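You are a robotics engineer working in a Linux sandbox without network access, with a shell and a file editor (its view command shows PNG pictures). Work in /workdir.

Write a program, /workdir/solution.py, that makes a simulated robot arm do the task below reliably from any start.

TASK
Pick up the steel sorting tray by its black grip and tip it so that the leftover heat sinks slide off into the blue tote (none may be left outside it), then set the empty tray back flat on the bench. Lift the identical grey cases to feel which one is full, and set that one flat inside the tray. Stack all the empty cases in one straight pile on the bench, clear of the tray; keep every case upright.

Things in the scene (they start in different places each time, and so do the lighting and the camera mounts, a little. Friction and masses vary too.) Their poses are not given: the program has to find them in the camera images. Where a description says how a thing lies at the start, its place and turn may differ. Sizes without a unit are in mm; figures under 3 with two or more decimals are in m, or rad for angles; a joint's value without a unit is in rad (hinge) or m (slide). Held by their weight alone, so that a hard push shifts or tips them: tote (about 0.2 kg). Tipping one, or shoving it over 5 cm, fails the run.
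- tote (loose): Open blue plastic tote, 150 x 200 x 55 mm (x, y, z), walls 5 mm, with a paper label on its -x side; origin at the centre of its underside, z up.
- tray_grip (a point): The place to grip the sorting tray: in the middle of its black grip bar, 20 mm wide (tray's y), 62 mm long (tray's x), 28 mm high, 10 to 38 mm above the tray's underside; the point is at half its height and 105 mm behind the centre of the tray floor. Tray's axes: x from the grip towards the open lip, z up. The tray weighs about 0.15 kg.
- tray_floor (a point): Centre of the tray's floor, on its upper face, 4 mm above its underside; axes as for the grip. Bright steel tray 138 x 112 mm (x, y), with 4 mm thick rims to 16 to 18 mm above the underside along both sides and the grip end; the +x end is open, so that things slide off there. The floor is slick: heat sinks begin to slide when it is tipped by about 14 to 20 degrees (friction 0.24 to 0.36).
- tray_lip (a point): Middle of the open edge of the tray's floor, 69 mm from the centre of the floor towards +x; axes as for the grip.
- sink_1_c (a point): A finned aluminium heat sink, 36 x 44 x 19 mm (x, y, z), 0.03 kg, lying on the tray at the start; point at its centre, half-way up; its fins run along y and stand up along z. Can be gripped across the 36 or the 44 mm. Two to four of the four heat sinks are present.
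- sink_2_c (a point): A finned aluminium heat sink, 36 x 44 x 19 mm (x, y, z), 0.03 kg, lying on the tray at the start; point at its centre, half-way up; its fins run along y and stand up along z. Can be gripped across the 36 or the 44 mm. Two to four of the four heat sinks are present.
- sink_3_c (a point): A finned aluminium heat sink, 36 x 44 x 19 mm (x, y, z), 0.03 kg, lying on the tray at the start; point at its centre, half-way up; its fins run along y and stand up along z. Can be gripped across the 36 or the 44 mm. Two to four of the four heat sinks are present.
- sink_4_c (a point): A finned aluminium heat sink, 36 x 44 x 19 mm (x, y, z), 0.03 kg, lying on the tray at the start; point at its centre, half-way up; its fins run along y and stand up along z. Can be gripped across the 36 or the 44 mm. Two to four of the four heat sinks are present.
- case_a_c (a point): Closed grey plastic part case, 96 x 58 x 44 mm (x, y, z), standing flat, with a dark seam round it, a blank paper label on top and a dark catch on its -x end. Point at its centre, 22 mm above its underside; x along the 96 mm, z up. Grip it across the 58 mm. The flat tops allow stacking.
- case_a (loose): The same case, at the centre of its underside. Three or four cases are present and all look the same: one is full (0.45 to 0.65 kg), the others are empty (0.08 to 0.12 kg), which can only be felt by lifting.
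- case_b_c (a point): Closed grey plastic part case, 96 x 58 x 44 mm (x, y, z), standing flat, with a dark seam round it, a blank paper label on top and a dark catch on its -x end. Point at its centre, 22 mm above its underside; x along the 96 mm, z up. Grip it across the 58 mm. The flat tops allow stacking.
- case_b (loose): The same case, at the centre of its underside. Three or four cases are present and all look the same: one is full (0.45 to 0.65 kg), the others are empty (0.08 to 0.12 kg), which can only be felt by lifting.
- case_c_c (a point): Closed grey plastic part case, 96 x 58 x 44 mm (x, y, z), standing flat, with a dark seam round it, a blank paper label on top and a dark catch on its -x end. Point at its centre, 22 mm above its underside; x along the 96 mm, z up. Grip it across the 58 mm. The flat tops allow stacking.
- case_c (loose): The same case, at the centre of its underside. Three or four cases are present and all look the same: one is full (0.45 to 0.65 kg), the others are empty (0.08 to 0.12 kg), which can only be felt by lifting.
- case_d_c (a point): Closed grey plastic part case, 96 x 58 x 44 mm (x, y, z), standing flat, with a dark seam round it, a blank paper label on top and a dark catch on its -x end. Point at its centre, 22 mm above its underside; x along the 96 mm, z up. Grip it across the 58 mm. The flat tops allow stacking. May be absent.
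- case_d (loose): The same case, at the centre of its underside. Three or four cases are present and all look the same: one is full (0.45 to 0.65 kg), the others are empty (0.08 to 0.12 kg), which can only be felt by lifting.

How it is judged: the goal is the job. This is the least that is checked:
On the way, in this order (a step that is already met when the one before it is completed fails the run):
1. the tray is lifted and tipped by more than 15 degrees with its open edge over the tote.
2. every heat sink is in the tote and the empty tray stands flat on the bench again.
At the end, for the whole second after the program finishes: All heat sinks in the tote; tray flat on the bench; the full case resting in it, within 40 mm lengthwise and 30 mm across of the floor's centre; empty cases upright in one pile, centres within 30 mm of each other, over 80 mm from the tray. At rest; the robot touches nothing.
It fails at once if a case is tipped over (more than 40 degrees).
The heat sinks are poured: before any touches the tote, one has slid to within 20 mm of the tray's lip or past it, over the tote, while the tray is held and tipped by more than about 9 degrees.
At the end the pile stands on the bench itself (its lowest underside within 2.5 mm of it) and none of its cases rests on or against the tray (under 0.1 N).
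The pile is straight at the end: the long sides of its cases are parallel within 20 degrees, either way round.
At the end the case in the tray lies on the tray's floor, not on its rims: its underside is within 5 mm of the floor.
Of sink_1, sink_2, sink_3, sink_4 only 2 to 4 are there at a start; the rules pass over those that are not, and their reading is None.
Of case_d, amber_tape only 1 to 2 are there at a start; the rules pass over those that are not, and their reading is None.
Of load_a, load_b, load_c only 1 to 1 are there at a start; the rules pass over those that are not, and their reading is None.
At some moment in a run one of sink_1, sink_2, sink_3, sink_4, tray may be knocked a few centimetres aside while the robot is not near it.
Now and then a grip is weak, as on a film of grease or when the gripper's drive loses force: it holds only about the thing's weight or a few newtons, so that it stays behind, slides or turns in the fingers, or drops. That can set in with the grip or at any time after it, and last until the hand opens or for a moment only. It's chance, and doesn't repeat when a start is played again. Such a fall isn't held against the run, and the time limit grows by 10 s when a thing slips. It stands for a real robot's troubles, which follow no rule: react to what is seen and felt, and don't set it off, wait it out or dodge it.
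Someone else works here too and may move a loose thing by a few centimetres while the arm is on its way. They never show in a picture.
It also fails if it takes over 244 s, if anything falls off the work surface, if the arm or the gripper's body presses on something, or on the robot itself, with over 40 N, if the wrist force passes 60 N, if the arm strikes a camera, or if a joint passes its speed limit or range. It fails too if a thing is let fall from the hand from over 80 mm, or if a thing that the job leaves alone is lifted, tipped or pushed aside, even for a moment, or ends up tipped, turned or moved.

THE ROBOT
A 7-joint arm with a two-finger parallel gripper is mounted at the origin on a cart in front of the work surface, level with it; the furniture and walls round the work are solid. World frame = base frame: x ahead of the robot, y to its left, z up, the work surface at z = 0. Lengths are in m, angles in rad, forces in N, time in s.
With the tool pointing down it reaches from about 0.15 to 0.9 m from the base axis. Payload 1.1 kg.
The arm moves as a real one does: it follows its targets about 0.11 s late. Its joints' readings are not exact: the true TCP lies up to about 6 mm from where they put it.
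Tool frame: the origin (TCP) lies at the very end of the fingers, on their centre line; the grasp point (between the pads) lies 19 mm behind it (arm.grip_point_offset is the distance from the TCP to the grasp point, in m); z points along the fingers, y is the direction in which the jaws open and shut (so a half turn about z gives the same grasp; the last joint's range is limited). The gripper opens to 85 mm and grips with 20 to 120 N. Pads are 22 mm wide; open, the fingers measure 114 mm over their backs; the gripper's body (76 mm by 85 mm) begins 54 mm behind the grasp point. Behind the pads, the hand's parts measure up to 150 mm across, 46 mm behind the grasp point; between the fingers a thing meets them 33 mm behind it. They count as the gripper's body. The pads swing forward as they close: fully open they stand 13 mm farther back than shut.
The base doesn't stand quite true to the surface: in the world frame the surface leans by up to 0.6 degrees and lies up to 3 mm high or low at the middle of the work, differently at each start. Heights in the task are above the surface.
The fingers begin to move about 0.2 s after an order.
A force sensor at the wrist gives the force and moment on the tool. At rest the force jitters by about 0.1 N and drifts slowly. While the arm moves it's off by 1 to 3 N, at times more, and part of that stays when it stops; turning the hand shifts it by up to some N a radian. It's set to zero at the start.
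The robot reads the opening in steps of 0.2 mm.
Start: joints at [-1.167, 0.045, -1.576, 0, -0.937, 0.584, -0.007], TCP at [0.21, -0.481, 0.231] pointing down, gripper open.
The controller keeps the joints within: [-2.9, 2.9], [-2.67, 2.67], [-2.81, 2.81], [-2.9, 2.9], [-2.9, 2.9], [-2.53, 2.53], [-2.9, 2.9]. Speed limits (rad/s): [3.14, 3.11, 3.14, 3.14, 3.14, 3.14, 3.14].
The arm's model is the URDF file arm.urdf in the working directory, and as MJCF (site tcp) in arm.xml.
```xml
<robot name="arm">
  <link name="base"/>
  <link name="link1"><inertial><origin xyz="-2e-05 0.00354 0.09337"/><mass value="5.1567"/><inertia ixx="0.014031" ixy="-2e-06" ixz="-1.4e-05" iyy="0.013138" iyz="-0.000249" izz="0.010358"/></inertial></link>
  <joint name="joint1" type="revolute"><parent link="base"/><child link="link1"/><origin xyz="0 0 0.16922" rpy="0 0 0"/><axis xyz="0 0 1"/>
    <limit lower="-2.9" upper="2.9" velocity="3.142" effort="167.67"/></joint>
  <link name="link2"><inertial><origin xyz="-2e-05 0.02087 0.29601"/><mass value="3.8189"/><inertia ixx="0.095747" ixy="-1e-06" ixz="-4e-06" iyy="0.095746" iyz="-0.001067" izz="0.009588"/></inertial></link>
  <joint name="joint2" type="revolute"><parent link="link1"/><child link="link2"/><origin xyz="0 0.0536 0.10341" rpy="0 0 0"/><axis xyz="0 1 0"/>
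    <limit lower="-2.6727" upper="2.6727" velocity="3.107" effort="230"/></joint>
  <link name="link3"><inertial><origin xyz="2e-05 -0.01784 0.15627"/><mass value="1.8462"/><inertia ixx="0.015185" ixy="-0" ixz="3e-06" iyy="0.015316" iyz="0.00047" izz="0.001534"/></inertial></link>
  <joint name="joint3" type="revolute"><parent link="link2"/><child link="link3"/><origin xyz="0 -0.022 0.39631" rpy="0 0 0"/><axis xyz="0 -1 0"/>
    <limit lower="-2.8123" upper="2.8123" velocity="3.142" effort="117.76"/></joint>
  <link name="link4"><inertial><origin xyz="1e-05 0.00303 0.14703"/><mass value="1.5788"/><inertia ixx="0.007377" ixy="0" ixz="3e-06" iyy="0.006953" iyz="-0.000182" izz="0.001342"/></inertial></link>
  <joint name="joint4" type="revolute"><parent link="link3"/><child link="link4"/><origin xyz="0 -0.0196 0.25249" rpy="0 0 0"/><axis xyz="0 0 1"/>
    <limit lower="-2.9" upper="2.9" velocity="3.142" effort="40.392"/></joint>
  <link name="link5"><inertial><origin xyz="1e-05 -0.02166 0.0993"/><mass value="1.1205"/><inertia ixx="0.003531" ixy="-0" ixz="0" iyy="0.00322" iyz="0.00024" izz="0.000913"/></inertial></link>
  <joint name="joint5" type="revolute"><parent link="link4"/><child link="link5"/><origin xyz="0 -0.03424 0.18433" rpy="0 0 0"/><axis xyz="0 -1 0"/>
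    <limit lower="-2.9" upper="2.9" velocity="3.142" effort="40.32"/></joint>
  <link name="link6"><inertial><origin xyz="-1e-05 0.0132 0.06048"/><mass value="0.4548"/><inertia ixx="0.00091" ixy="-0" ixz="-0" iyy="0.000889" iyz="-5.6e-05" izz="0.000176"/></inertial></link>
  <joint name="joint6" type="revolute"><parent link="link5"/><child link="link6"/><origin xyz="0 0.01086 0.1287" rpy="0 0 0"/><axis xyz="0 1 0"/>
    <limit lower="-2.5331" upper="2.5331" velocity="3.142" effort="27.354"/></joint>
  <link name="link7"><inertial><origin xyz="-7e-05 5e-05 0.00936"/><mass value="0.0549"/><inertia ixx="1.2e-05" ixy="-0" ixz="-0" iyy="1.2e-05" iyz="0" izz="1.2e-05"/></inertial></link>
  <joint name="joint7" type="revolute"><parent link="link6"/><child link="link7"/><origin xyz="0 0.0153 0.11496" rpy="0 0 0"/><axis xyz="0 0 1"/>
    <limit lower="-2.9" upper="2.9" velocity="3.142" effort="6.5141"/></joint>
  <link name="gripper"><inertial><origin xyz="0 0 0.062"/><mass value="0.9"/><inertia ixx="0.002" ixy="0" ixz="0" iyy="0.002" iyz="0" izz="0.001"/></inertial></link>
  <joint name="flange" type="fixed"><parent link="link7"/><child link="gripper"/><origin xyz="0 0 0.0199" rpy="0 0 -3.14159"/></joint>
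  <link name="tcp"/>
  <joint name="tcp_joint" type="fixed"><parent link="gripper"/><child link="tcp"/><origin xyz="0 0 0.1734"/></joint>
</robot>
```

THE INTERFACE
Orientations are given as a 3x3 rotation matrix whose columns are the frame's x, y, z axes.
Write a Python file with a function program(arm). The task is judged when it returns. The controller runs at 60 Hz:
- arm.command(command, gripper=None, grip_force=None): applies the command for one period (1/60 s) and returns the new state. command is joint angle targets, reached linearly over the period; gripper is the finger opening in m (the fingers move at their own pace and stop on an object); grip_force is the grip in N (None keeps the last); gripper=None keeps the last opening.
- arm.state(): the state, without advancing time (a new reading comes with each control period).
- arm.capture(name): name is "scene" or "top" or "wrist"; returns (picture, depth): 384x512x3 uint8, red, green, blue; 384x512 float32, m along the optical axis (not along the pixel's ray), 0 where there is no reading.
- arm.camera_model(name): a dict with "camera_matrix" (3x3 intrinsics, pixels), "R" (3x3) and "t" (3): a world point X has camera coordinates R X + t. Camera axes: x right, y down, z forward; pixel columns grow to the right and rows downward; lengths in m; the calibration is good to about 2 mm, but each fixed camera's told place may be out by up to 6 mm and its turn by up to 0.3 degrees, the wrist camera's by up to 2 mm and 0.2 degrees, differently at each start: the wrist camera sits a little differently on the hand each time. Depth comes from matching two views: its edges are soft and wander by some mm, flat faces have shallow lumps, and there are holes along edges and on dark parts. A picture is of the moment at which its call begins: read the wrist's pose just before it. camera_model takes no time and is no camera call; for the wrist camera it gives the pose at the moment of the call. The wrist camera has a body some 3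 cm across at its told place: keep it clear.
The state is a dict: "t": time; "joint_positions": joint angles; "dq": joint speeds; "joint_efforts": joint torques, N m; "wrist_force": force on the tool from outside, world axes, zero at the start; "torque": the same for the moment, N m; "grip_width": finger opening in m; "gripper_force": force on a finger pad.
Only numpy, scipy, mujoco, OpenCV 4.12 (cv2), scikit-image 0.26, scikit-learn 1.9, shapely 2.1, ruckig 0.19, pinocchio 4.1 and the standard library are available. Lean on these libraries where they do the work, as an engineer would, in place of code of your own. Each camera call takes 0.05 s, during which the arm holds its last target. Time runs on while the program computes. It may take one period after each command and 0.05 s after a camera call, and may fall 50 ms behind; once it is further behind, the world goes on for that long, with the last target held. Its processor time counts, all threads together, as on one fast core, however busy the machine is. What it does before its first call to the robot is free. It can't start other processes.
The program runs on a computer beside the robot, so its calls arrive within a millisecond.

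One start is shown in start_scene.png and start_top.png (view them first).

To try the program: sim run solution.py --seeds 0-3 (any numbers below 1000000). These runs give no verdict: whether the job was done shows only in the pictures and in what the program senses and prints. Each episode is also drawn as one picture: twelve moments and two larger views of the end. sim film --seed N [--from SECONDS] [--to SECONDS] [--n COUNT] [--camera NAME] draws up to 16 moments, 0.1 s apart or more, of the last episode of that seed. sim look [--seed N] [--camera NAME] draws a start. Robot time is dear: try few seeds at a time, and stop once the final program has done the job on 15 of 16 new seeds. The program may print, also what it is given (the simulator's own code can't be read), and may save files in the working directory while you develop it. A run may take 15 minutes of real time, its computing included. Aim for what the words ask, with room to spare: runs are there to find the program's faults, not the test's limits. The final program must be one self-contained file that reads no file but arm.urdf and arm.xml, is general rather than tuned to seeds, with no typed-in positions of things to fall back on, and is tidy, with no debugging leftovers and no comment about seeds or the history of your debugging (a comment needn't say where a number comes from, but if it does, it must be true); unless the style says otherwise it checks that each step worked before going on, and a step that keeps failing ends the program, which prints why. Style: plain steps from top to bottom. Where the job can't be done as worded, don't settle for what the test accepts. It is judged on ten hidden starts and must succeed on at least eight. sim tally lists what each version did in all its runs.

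View /workdir/start_scene.png

View /workdir/start_top.png

```bash
cd /workdir; ls -la; cat arm.xml; sim --help; sim run --help; sim look --help; sim film --help; nproc
```

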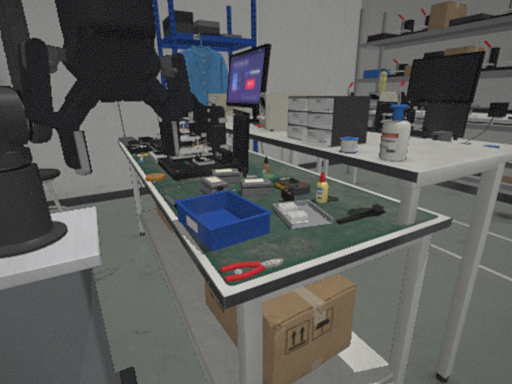

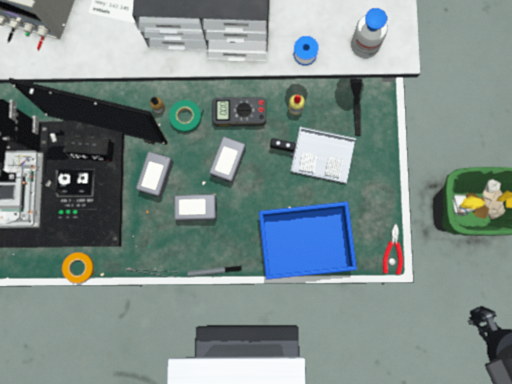

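```text
total 628
drwxr-xr-x  3 agent agent   4096 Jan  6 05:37 .
drwxr-xr-x 23 root  root    4096 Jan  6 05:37 ..
-rw-r--r--  1 agent agent   3468 Jan  1  1970 arm.urdf
-rw-r--r--  1 agent agent   2405 Jan  1  1970 arm.xml
drwxr-xr-x  2 agent agent   4096 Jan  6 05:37 pics
-rw-r--r--  1 agent agent 347276 Jan  1  1970 start_scene.png
-rw-r--r--  1 agent agent 270568 Jan  1  1970 start_top.png
<mujoco model="arm">
  <compiler angle="radian" eulerseq="XYZ"/>
  <worldbody>
    <body name="link1" pos="0 0 0.16922" euler="0 0 0">
      <joint name="joint1" axis="0 0 1" range="-2.9 2.9" armature="4.3"/>
      <inertial pos="-2e-05 0.00354 0.09337" mass="5.1567" fullinertia="0.014031 0.013138 0.010358 -2e-06 -1.4e-05 -0.000249"/>
      <body name="link2" pos="0 0.0536 0.10341" euler="0 0 0">
        <joint name="joint2" axis="0 1 0" range="-2.6727 2.6727" armature="7.18"/>
        <inertial pos="-2e-05 0.02087 0.29601" mass="3.8189" fullinertia="0.095747 0.095746 0.009588 -1e-06 -4e-06 -0.001067"/>
        <body name="link3" pos="0 -0.022 0.39631" euler="0 0 0">
          <joint name="joint3" axis="0 -1 0" range="-2.8123 2.8123" armature="2.51"/>
          <inertial pos="2e-05 -0.01784 0.15627" mass="1.8462" fullinertia="0.015185 0.015316 0.001534 -0 3e-06 0.00047"/>
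          <body name="link4" pos="0 -0.0196 0.25249" euler="0 0 0">
            <joint name="joint4" axis="0 0 1" range="-2.9 2.9" armature="0.595"/>
            <inertial pos="1e-05 0.00303 0.14703" mass="1.5788" fullinertia="0.007377 0.006953 0.001342 0 3e-06 -0.000182"/>
            <body name="link5" pos="0 -0.03424 0.18433" euler="0 0 0">
              <joint name="joint5" axis="0 -1 0" range="-2.9 2.9" armature="0.262"/>
              <inertial pos="1e-05 -0.02166 0.0993" mass="1.1205" fullinertia="0.003531 0.00322 0.000913 -0 0 0.00024"/>
              <body name="link6" pos="0 0.01086 0.1287" euler="0 0 0">
                <joint name="joint6" axis="0 1 0" range="-2.5331 2.5331" armature="0.147"/>
                <inertial pos="-1e-05 0.0132 0.06048" mass="0.4548" fullinertia="0.00091 0.000889 0.000176 -0 -0 -5.6e-05"/>
                <body name="link7" pos="0 0.0153 0.11496" euler="0 0 0">
                  <joint name="joint7" axis="0 0 1" range="-2.9 2.9" armature="0.0121"/>
                  <inertial pos="-7e-05 5e-05 0.00936" mass="0.0549" fullinertia="1.2e-05 1.2e-05 1.2e-05 -0 -0 0"/>
                  <body name="gripper" pos="0 0 0.0199" euler="0 0 -3.14159">
                    <inertial pos="0 0 0.062" mass="0.9" diaginertia="0.002 0.002 0.001"/>
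                    <site name="tcp" pos="0 0 0.1734"/>
                  </body>
                </body>
              </body>
            </body>
          </body>
        </body>
      </body>
    </body>
  </worldbody>
</mujoco>usage: sim [-h] {run,look,film,tally} ...

positional arguments:
  {run,look,film,tally}

options:
  -h, --help            show this help message and exit
usage: sim run [-h] [--seeds SEEDS] [--film] program

positional arguments:
  program

options:
  -h, --help     show this help message and exit
  --seeds SEEDS
  --film
usage: sim look [-h] [--seed SEED] [--camera CAMERA]

options:
  -h, --help       show this help message and exit
  --seed SEED
  --camera CAMERA
usage: sim film [-h] [--seed SEED] [--from START] [--to STOP] [--n N]
                [--camera CAMERA]

options:
  -h, --help       show this help message and exit
  --seed SEED
  --from START
  --to STOP
  --n N
  --camera CAMERA
4
```

```bash
cd /workdir; for s in 0 1 2 3 4 5 6 7 8 9 10 11; do sim look --seed $s --camera top; done; ls pics
```

```text
picture: /workdir/pics/look_1.png
picture: /workdir/pics/look_2.png
picture: /workdir/pics/look_3.png
picture: /workdir/pics/look_4.png
picture: /workdir/pics/look_5.png
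picture: /workdir/pics/look_6.png
picture: /workdir/pics/look_7.png
picture: /workdir/pics/look_8.png
picture: /workdir/pics/look_9.png
picture: /workdir/pics/look_10.png
picture: /workdir/pics/look_11.png
picture: /workdir/pics/look_12.png
look_1.png
look_10.png
look_11.png
look_12.png
look_2.png
look_3.png
look_4.png
look_5.png
look_6.png
look_7.png
look_8.png
look_9.png
```

```bash
cd /workdir; python3 -c "
import cv2,numpy as np
ims=[cv2.imread(f'pics/look_{i}.png') for i in range(1,13)]
print(ims[0].shape)
h,w=ims[0].shape[:2]
ims=[cv2.resize(i,(512,384))[30:310,20:470] for i in ims]
cv2.imwrite('/tmp/m.png',np.vstack([np.hstack(ims[i:i+3]) for i in range(0,12,3)]))"
```

View /tmp/m.png

```text
(384, 512, 3)
```

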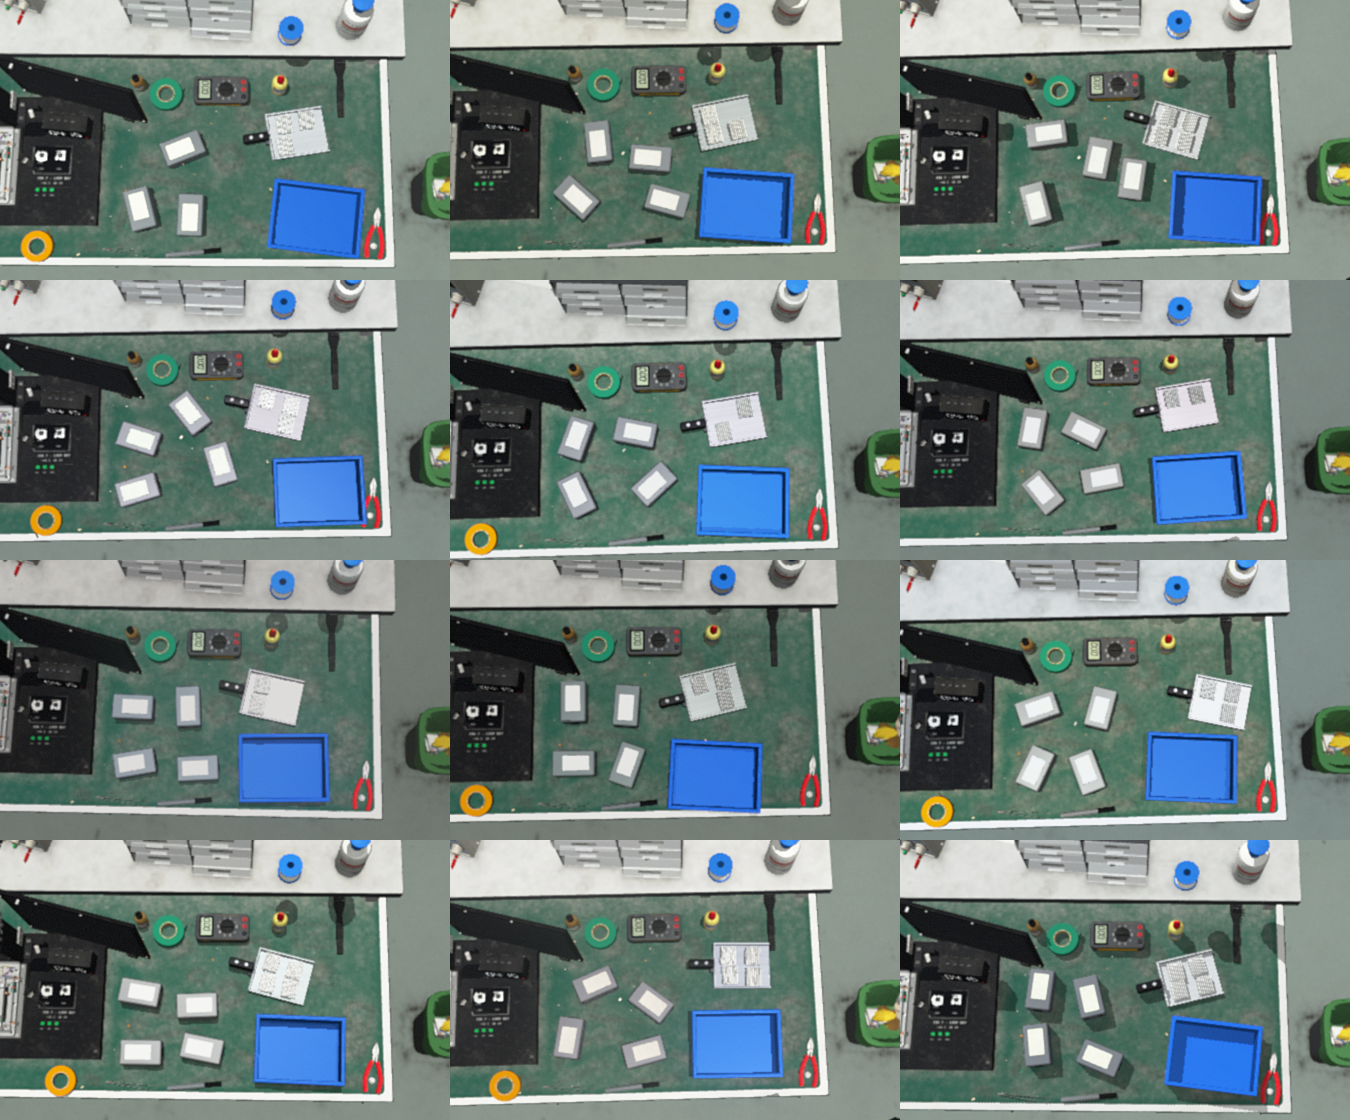

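```bash
cd /workdir; mkdir -p dev; cat > dev/p0.py <<'E'
import numpy as np,pickle,time
def program(arm):
    d={}
    for n in ['scene','top','wrist']:
        m=arm.camera_model(n); d[n]=(m,)+tuple(arm.capture(n))
        R=np.array(m['R']);t=np.array(m['t'])
        print(n,m,-R.T@t)
    print(arm.state(),arm.grip_point_offset, [a for a in dir(arm) if a[0]!='_'])
    pickle.dump(d,open('dev/d0.pkl','wb'))
E
sim run dev/p0.py --seeds 1; ls pics dev
```

```text
seed 1: ran (1.45 s)
  peaks (forces smoothed over 0.04 s; joint_speed as a share of its limit): {'wrist_N': 0.06, 'joint_speed': 0.0}
  printed:
    scene {'camera_matrix': array([[295.70531118,   0.        , 258.15139165],
           [  0.        , 295.70531118, 192.14417288],
           [  0.        ,   0.        ,   1.        ]]), 'R': array([[ 0.88665395, -0.46233272, -0.00965597],
           [-0.13881252, -0.24617844, -0.95923264],
           [ 0.44110754,  0.85184778, -0.28245266]]), 't': array([-0.53522388,  0.10414912,  0.66754142])} [ 0.19455801 -0.79045592  0.28328398]
    top {'camera_matrix': array([[568.6644304 ,   0.        , 259.20940434],
           [  0.        , 568.6644304 , 192.30289393],
           [  0.        ,   0.        ,   1.        ]]), 'R': array([[-0.01910229, -0.99980623,  0.0047543 ],
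           [-0.99138299,  0.01832456, -0.12970728],
           [ 0.12959503, -0.00719103, -0.99154093]]), 't': array([-0.06316752,  0.53121361,  1.28440401])} [ 0.35897712 -0.06365334  1.34274174]
    wrist {'camera_matrix': array([[306.27502108,   0.        , 256.36211239],
           [  0.        , 306.27502108, 190.96794222],
           [  0.        ,   0.        ,   1.        ]]), 'R': array([[-9.15886628e-01, -4.01436973e-01,  2.00255728e-04],
           [-3.81692179e-01,  8.70992784e-01,  3.09326125e-01],
           [-1.24349365e-01,  2.83231226e-01, -9.50955997e-01]]), 't': array([-0.01757679,  0.45910016,  0.54189511])} [ 0.22652091 -0.56041051  0.37331025]
    {'t': 0.15, 'joint_positions': array([-1.16650765e+00,  4.51993567e-02, -1.57652251e+00,  7.09479427e-05,
           -9.36935150e-01,  5.84401861e-01, -7.49594391e-03]), 'dq': array([-0.0020208 , -0.00027544,  0.00066569,  0.00353215, -0.00082593,
            0.00457738,  0.00049518]), 'joint_efforts': array([ 1.78276558e-01, -2.28169632e+01,  2.77277963e+01, -6.36661062e-01,
            1.58223929e+00, -2.05709194e-02, -8.83856167e-04]), 'wrist_force': array([0.05898456, 0.00386255, 0.02831096]), 'torque': array([-0.00327051,  0.00296591, -0.0041341 ]), 'gripper_force': 0.0, 'grip_width': 0.08534399999999999} 0.0187 ['PlanningError', 'camera_model', 'capture', 'command', 'grip_point_offset', 'state']
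1 run
dev:
d0.pkl
p0.py

pics:
look_1.png
look_10.png
look_11.png
look_12.png
look_2.png
look_3.png
look_4.png
look_5.png
look_6.png
look_7.png
look_8.png
look_9.png
```

```bash
cd /workdir; cat > dev/v.py <<'E'
import numpy as np,pickle,cv2
def cloud(m,dep):
    K=m['camera_matrix'];v,u=np.indices(dep.shape)
    P=np.stack([(u-K[0,2])/K[0,0]*dep,(v-K[1,2])/K[1,1]*dep,dep],-1)
    return (P-m['t'])@m['R']
def hm(z,lo=-.01,hi=.07): return cv2.applyColorMap(np.uint8(np.clip((z-lo)/(hi-lo),0,1)*255),cv2.COLORMAP_TURBO)
if __name__=='__main__':
    d=pickle.load(open('dev/d0.pkl','rb'))
    m,im,dep=d['top'];P=cloud(m,dep)
    a=hm(P[...,2]);a[dep==0]=0
    b=hm(P[...,2],0,.5);b[dep==0]=0
    im=im[...,::-1].copy()
    big=cv2.resize(im,None,fx=2,fy=2)
    for x in np.arange(.2,1,.1):
        for y in np.arange(-.5,.6,.1):
            p=m['camera_matrix']@(m['R']@[x,y,0]+m['t']);p=(2*p[:2]/p[2]).astype(int)
            cv2.circle(big,tuple(map(int,p)),2,(0,0,255),-1);cv2.putText(big,f'{x:.1f},{y:.1f}',tuple(map(int,p)),0,.35,(0,255,255))
    cv2.imwrite('/tmp/m.png',np.vstack([np.hstack([big,np.vstack([b,d['wrist'][1][...,::-1]])]),cv2.resize(a[50:300],None,fx=3,fy=3,interpolation=0)]))
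    import mujoco
    M=mujoco.MjModel.from_xml_path('arm.xml');D=mujoco.MjData(M);D.qpos[:]=[-1.1665,.0452,-1.5765,0,-.9369,.5844,-.0075];mujoco.mj_forward(M,D)
    R=D.site_xmat[0].reshape(3,3);p=D.site_xpos[0];m=d['wrist'][0]
    print(p,R,R.T@(-m['R'].T@m['t']-p),R.T@m['R'].T,D.xpos,sep='\n')
    np.set_printoptions(linewidth=250)
    Q=P[dep>0]
    print('     ',np.round(np.arange(.5,-.55,-.04)*100).astype(int))
    for x in np.arange(1,.1,-.04):
        print('%.2f'%x,' '.join('%4d'%(1000*np.max(Q[(abs(Q[:,0]-x)<.02)&(abs(Q[:,1]-y)<.02),2],initial=-.099)) for y in np.arange(.5,-.55,-.04)))
E
python3 dev/v.py
```

View /tmp/m.png

```text
[ 0.20995901 -0.48074604  0.23060821]
[[ 4.00253311e-01 -9.16404376e-01 -5.53610370e-04]
 [-9.16403463e-01 -4.00253694e-01  1.29388491e-03]
 [-1.40730639e-03 -1.05512612e-05 -9.99999010e-01]]
[ 0.07943293  0.01670709 -0.14281415]
[[ 1.29129473e-03 -9.51389678e-01 -3.07987035e-01]
 [ 9.99999144e-01  1.16303979e-03  5.99991390e-04]
 [-2.12624438e-04 -3.07987546e-01  9.51390365e-01]]
[[ 0.          0.          0.        ]
 [ 0.          0.          0.16922   ]
 [ 0.04927874  0.02108473  0.27263   ]
 [ 0.03609655 -0.00403288  0.66853523]
 [ 0.11727053 -0.24357639  0.65568811]
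 [ 0.1582073  -0.42629514  0.64630909]
 [ 0.19606316 -0.48716348  0.5388679 ]
 [ 0.21006602 -0.48099615  0.42390802]
 [ 0.210055   -0.4809704   0.40400804]]
      [ 50  46  42  38  34  30  26  22  18  14  10   6   2  -2  -6 -10 -14 -18 -22 -26 -30 -34 -38 -42 -46 -50 -54]
1.00  -99  -99  -99  -99  -99  -99  -99  -99  -99  -99  -99  -99  -99  -99  -99  -99  -99  -99  -99  -99  -99  -99  -99  -99  -99  -99  -99
0.96  -99  -99  -99  168  144  149  143  156  -99  -99  -99  -99  -99  -99  -99  151  143  143  142  143  142  142  141  138   13  -99  -99
0.92  -99  -99  -99  255  145  147  146  159  -99  -99  -99  -99  -99  -99  192  164  145  147  146  146  187  177  143  139   16  -99  -99
0.88  158  258  310  313  146  146  146  203  298  299  300  298  299  298  300  166  153  157  145  254  274  239  143  141   28  -99  -99
0.84  144  154  207  147  146  146  145  168  296  296  298  300  299  296  299  145  182  182  146  275  278  239  145  141  -99  -99  -99
0.80  145  148  146  147  147  146  144  147  144  145  145  179  181  182  182  145  182  182  145  172  237  143  144  140  -99  -99  -99
0.76  100  229  237  136  145  143  133   65  137  135  138   28  141  141  143  143  144   35  143  138  138  140  141  139  -99  -99  -99
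0.72  129  228  246  242  245  245  220   46   43   18   20   28   30   33   26    0   82    7    4    3    5    1    5   -6  -99  -99  -99
0.68  -99  175   67   80  178  243  245  241  243   18   19    3   23   20   15   11   13   11    9    2    5    3    1   -3  -99  -99  -99
0.64  147  173   79   99   98   97   40   51  135   41   40    4    4   15   29   30   16   15   10    3    2    3    0    1  -99  -99  -99
0.60  133  131   55   90   96   96   10    4   44   46   43    4    8   35   41   37   14   15   12    3    3    1    1   -4  -99  -99  -99
0.56  138  138   63   57   56   46   43    6   42   44   43   46   48   47    4    6    9    7    8    4    5    3    0    0  -99  -99  -99
0.52  135  136   59   57   54   48   36   33   36   43    8   46   47   48    4   50   49   47   49   47   39   10    2    0  -99  -99  -99
0.48  135  141   49   50   49   49   28   47   46   36    5    5   45   49   39   47   10   42   46   52   53   19    4    1  -99  -99  -99
0.44   88   84   46   47   49   50   38   44   48   46    6    5   45   48   45   46    8    5    8    6   49   10    6   -2  -99  -99  -99
0.40   48   47   45   49   48   49   34    8   47   35    6    8   14   42   45   49    8    9    7    8   50   11   10    2  -99  -99  -99
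0.36    5    6    8   10    9    6    4    4    6    8   15   15   17   11    5   53   48   45   48   51   49   10   10    2  -99  -99  -99
0.32    4    5    6    8   10    5    4    5    4    7    6    8    8    3    3    2    4    4    5   10   15    6   10    0  -99  -99  -99
0.28  -99  -99  -99  -99  -99  -99  -99  -99  -99  -99  -99  -99  -99  -99  -99  -99  -99  -99  -99  -99  -99  -99  -99  -99  346  228  108
0.24  -99  -99  -99  -99  -99  -99  -99  -99  -99  -99  -99  -99  -99  -99  -99  -99  -99  -99  -99  -99  -99  663  656  518  435  376  119
0.20  -99  -99  -99  -99  -99  -99  -99  -99  -99  -99  -99  -99  -99  -99  -99  -99  -99  -99  -99  -99  -99  657  561  452  426  251  139
0.16  -99  -99  -99  -99  -99  -99  -99  -99  -99    0    0    1    1    8    4    5    6  -99  -99  -99  -99  -99  -99  405  363  252  145
0.12  -99  -99  -99  -99  -99  -99  -99  -99    2    8    6    5    7    6    6    7    8  -99  -99  -99  -99  -99  -99  -99  -99  204  113
```

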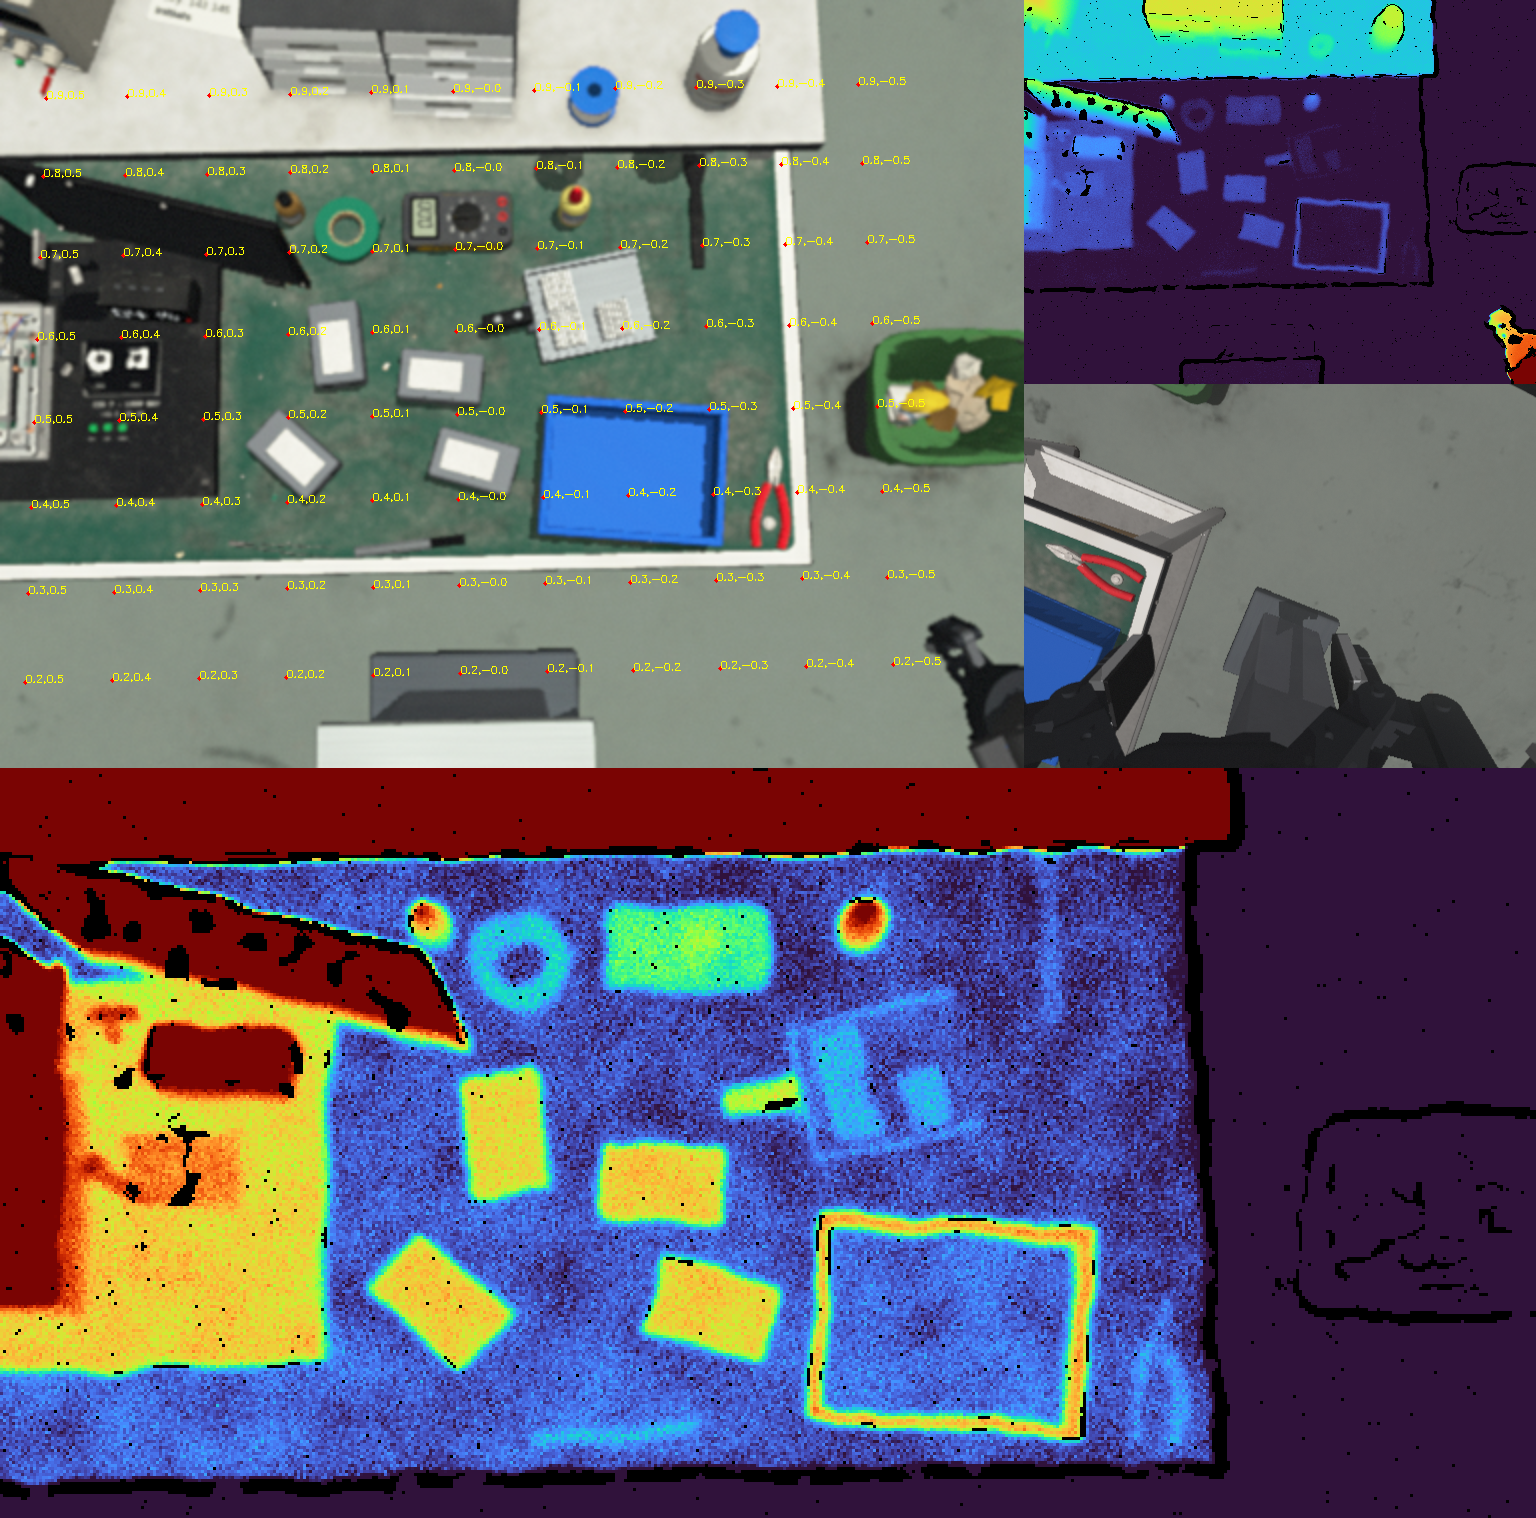

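```bash
cd /workdir; cat > dev/rec.py <<'E'

_program = program
def program(arm):
    import pickle, time as _t
    log = {'s': [], 'c': []}
    class A:
        grip_point_offset = arm.grip_point_offset
        def state(s): return arm.state()
        def camera_model(s, n): return arm.camera_model(n)
        def command(s, q, gripper=None, grip_force=None):
            st = arm.command(q, gripper=gripper, grip_force=grip_force); log['s'].append((np.array(q), st)); return st
        def capture(s, n):
            m = arm.camera_model(n); st = arm.state(); r = arm.capture(n); log['c'].append((n, st, m, r[0], r[1])); return r
    try: _program(A())
    finally:
        name = 'dev/log_%d.pkl' % (abs(arm.camera_model('top')['t'][0]) * 1e7 % 100000)
        pickle.dump(log, open(name, 'wb')); print(name)
E
cat > dev/p1.py <<'E'
import numpy as np,mujoco,cv2
from scipy.spatial.transform import Rotation as Rot
def down(y): return Rot.from_euler('z',y).as_matrix()@np.diag([1.,-1,-1])
class Robot:
    def __init__(s,arm):
        s.M=mujoco.MjModel.from_xml_path('arm.xml');s.D=mujoco.MjData(s.M);s.arm=arm
        s.q=arm.state()['joint_positions'].copy();s.q0=s.q.copy()
    def fk(s,q):
        s.D.qpos[:]=q;mujoco.mj_kinematics(s.M,s.D);return s.D.site_xpos[0].copy(),s.D.site_xmat[0].reshape(3,3).copy()
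    def ik(s,p,R,q):
        J=np.zeros((7,7));J[6,4:6]=1
        for i in range(3):
            a,B=s.fk(q);mujoco.mj_comPos(s.M,s.D);mujoco.mj_jacSite(s.M,s.D,J[:3],J[3:6],0)
            e=np.r_[p-a,Rot.from_matrix(R@B.T).as_rotvec(),sum(s.q0[4:6]-q[4:6])]
            q=q+np.linalg.solve(J.T@J+1e-6*np.eye(7),J.T@e)
        return q
    def move(s,p,R,T,guard=None):
        a,B=s.fk(s.q);w=Rot.from_matrix(R@B.T).as_rotvec();n=int(T*60);f0=s.arm.state()['wrist_force']
        for i in range(1,n+1):
            u=i/n
            if not guard:u=u**3*(10-15*u+6*u*u)
            s.q=s.ik(a+(np.array(p)-a)*u,Rot.from_rotvec(w*u).as_matrix()@B,s.q);st=s.arm.command(s.q)
            if guard and st['wrist_force'][2]-f0[2]>guard:
                print('touch',st['t'],s.fk(st['joint_positions'])[0]);s.q=st['joint_positions'].copy();break
        s.wait(.4)
    def wait(s,T,**k):
        for i in range(int(T*60)):s.arm.command(s.q,**k)
def cases(arm,n):
    m=arm.camera_model(n);im,dep=arm.capture(n)
    K=m['camera_matrix'];v,u=np.indices(dep.shape)
    P=(np.stack([(u-K[0,2])/K[0,0]*dep,(v-K[1,2])/K[1,1]*dep,dep],-1)-m['t'])@m['R']
    k,l=cv2.connectedComponents(np.uint8((dep>0)&(P[...,2]>.028)&(P[...,2]<.065)));o=[]
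    for i in range(1,k):
        Q=P[l==i]
        if len(Q)<80:continue
        c,(a,b),y=cv2.minAreaRect(np.float32(Q[:,:2]))
        if a<b:a,b,y=b,a,y+90
        o.append((np.array(c),a,b,np.radians((y+90)%180-90),np.median(Q[:,2])))
    return o
def program(arm):
    r=Robot(arm);o=cases(arm,'top');near=lambda o,p:min(o,key=lambda c:np.linalg.norm(c[0]-p))
    r.move([.2,-.25,.23],down(-1),1.5);arm.capture('top')
    g=near(o,[.6,-.06]);print(g);y=-1.32;R=down(y);d=R[:,0]
    r.move(np.r_[g[0],.2]+d*.06,R,2.5);arm.capture('wrist')
    r.move(np.r_[g[0],.12]+d*.06,R,1);arm.capture('wrist')
    r.move(np.r_[g[0],.08],R,1);r.wait(.5,gripper=.05);g=near(cases(arm,'wrist'),g[0]);print(g)
    G=np.r_[g[0],g[4]-.028]
    r.move(G,R,1.5);r.wait(1.2,gripper=0,grip_force=100);arm.capture('wrist')
    r.move(G+[0,0,.02],R,.8);r.wait(.5);arm.capture('wrist')
    r.move(G+[0,0,.07],R,1);arm.capture('wrist');arm.capture('top');arm.capture('scene')
    t=near(o,[.44,-.2]);print(t);y2=t[3] if t[3]<0 else t[3]-np.pi
    for a,T in [(0,2),(10,.7),(20,1),(30,1),(35,.5),(17,.7),(0,.7)]:
        R2=down(y2)@Rot.from_euler('y',-a,degrees=True).as_matrix()
        r.move(np.r_[t[0],.073]-R2@[.174,0,.006],R2,T);arm.capture('wrist')
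    r.move(G+[0,0,.07],R,2);r.move(G+[0,0,.012],R,1);r.move(G-[0,0,.004],R,1.5,guard=5);r.wait(1,gripper=.05);r.move(G+[0,0,.12],R,1)
    for c in o:
        if not(.085<c[1]<.115 and .05<c[2]<.075):continue
        y=c[3]
        if c[0][0]>.55 and c[0][1]>.1:continue
        R=down(y);r.wait(.1,gripper=.08);r.move(np.r_[c[0],.12],R,2.5);w=near(cases(arm,'wrist'),c[0]);print(c,w)
        R=down(y+(w[3]-y+np.pi/2)%np.pi-np.pi/2);G=np.r_[w[0],w[4]-.036]
        r.move(G+[0,0,.055],R,.8);arm.capture('wrist');r.move(G+[0,0,.02],R,.8);r.wait(.4);r.move(G,R,.8);r.wait(.4);r.wait(1.,gripper=0,grip_force=60)
        r.move(G+[0,0,.02],R,.8);r.wait(1);arm.capture('wrist');r.move(G+[0,0,.07],R,.8);r.wait(.5);arm.capture('wrist');arm.capture('top')
        r.move(G+[0,0,.01],R,1);r.move(G-[0,0,.004],R,1,guard=5);r.wait(1,gripper=.08);r.move(G+[0,0,.12],R,1)
    r.move([.2,-.25,.23],down(-1),2.5);arm.capture('top')
E
cat dev/p1.py dev/rec.py > dev/run.py; sim run dev/run.py --seeds 1
```

```text
seed 1: ran (89.24 s, 0.17 s of it while the program computed)
  peaks (forces smoothed over 0.04 s; joint_speed as a share of its limit): {'wrist_N': 26.9, 'joint_speed': 0.61}; upsets: ['sink_4 knocked at 35.9 s']
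  printed:
    (array([ 0.60794765, -0.06262219]), 0.05178730934858322, 0.020194675773382187, np.float64(-1.3193353802817052), np.float64(0.032046370346102186))
    (array([ 0.61149257, -0.06624916]), 0.06229160353541374, 0.01983555033802986, np.float64(-1.3750063493800737), np.float64(0.03389453215063828))
    (array([ 0.42998597, -0.20488092]), 0.2121286392211914, 0.16386030614376068, np.float64(1.4908112129315658), np.float64(0.0406224089436904))
    touch 29.4167 [ 0.61200677 -0.06642093  0.00818946]
    (array([0.5403204 , 0.01713416]), 0.09381537139415741, 0.05931667611002922, np.float64(1.5166647813198915), np.float64(0.039401323251548145)) (array([0.5399211, 0.0090529]), 0.10241347551345825, 0.05970856174826622, np.float64(1.4824803124095798), np.float64(0.04093820686478648))
    touch 46.95 [0.53992799 0.00913789 0.00530606]
    (array([0.45369762, 0.18760175]), 0.09422818571329117, 0.059548940509557724, np.float64(0.7800402161793452), np.float64(0.039121146659584514)) (array([0.45120502, 0.1804381 ]), 0.10388852655887604, 0.06049337983131409, np.float64(0.847319654798017), np.float64(0.04172502135307648))
    touch 64.4833 [0.45118354 0.18050066 0.00611361]
    (array([ 0.44534662, -0.02131571]), 0.09501125663518906, 0.06269657611846924, np.float64(1.3060578744167357), np.float64(0.03921349273999418)) (array([ 0.43885207, -0.02812431]), 0.1037847101688385, 0.06037503853440285, np.float64(1.3207004667222093), np.float64(0.04216190160330367))
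    touch 82.0167 [ 0.43886097 -0.02809707  0.00652273]
    dev/log_31675.pkl
seed 1 drawn, picture: /workdir/pics/film_2_1.png
1 run
```

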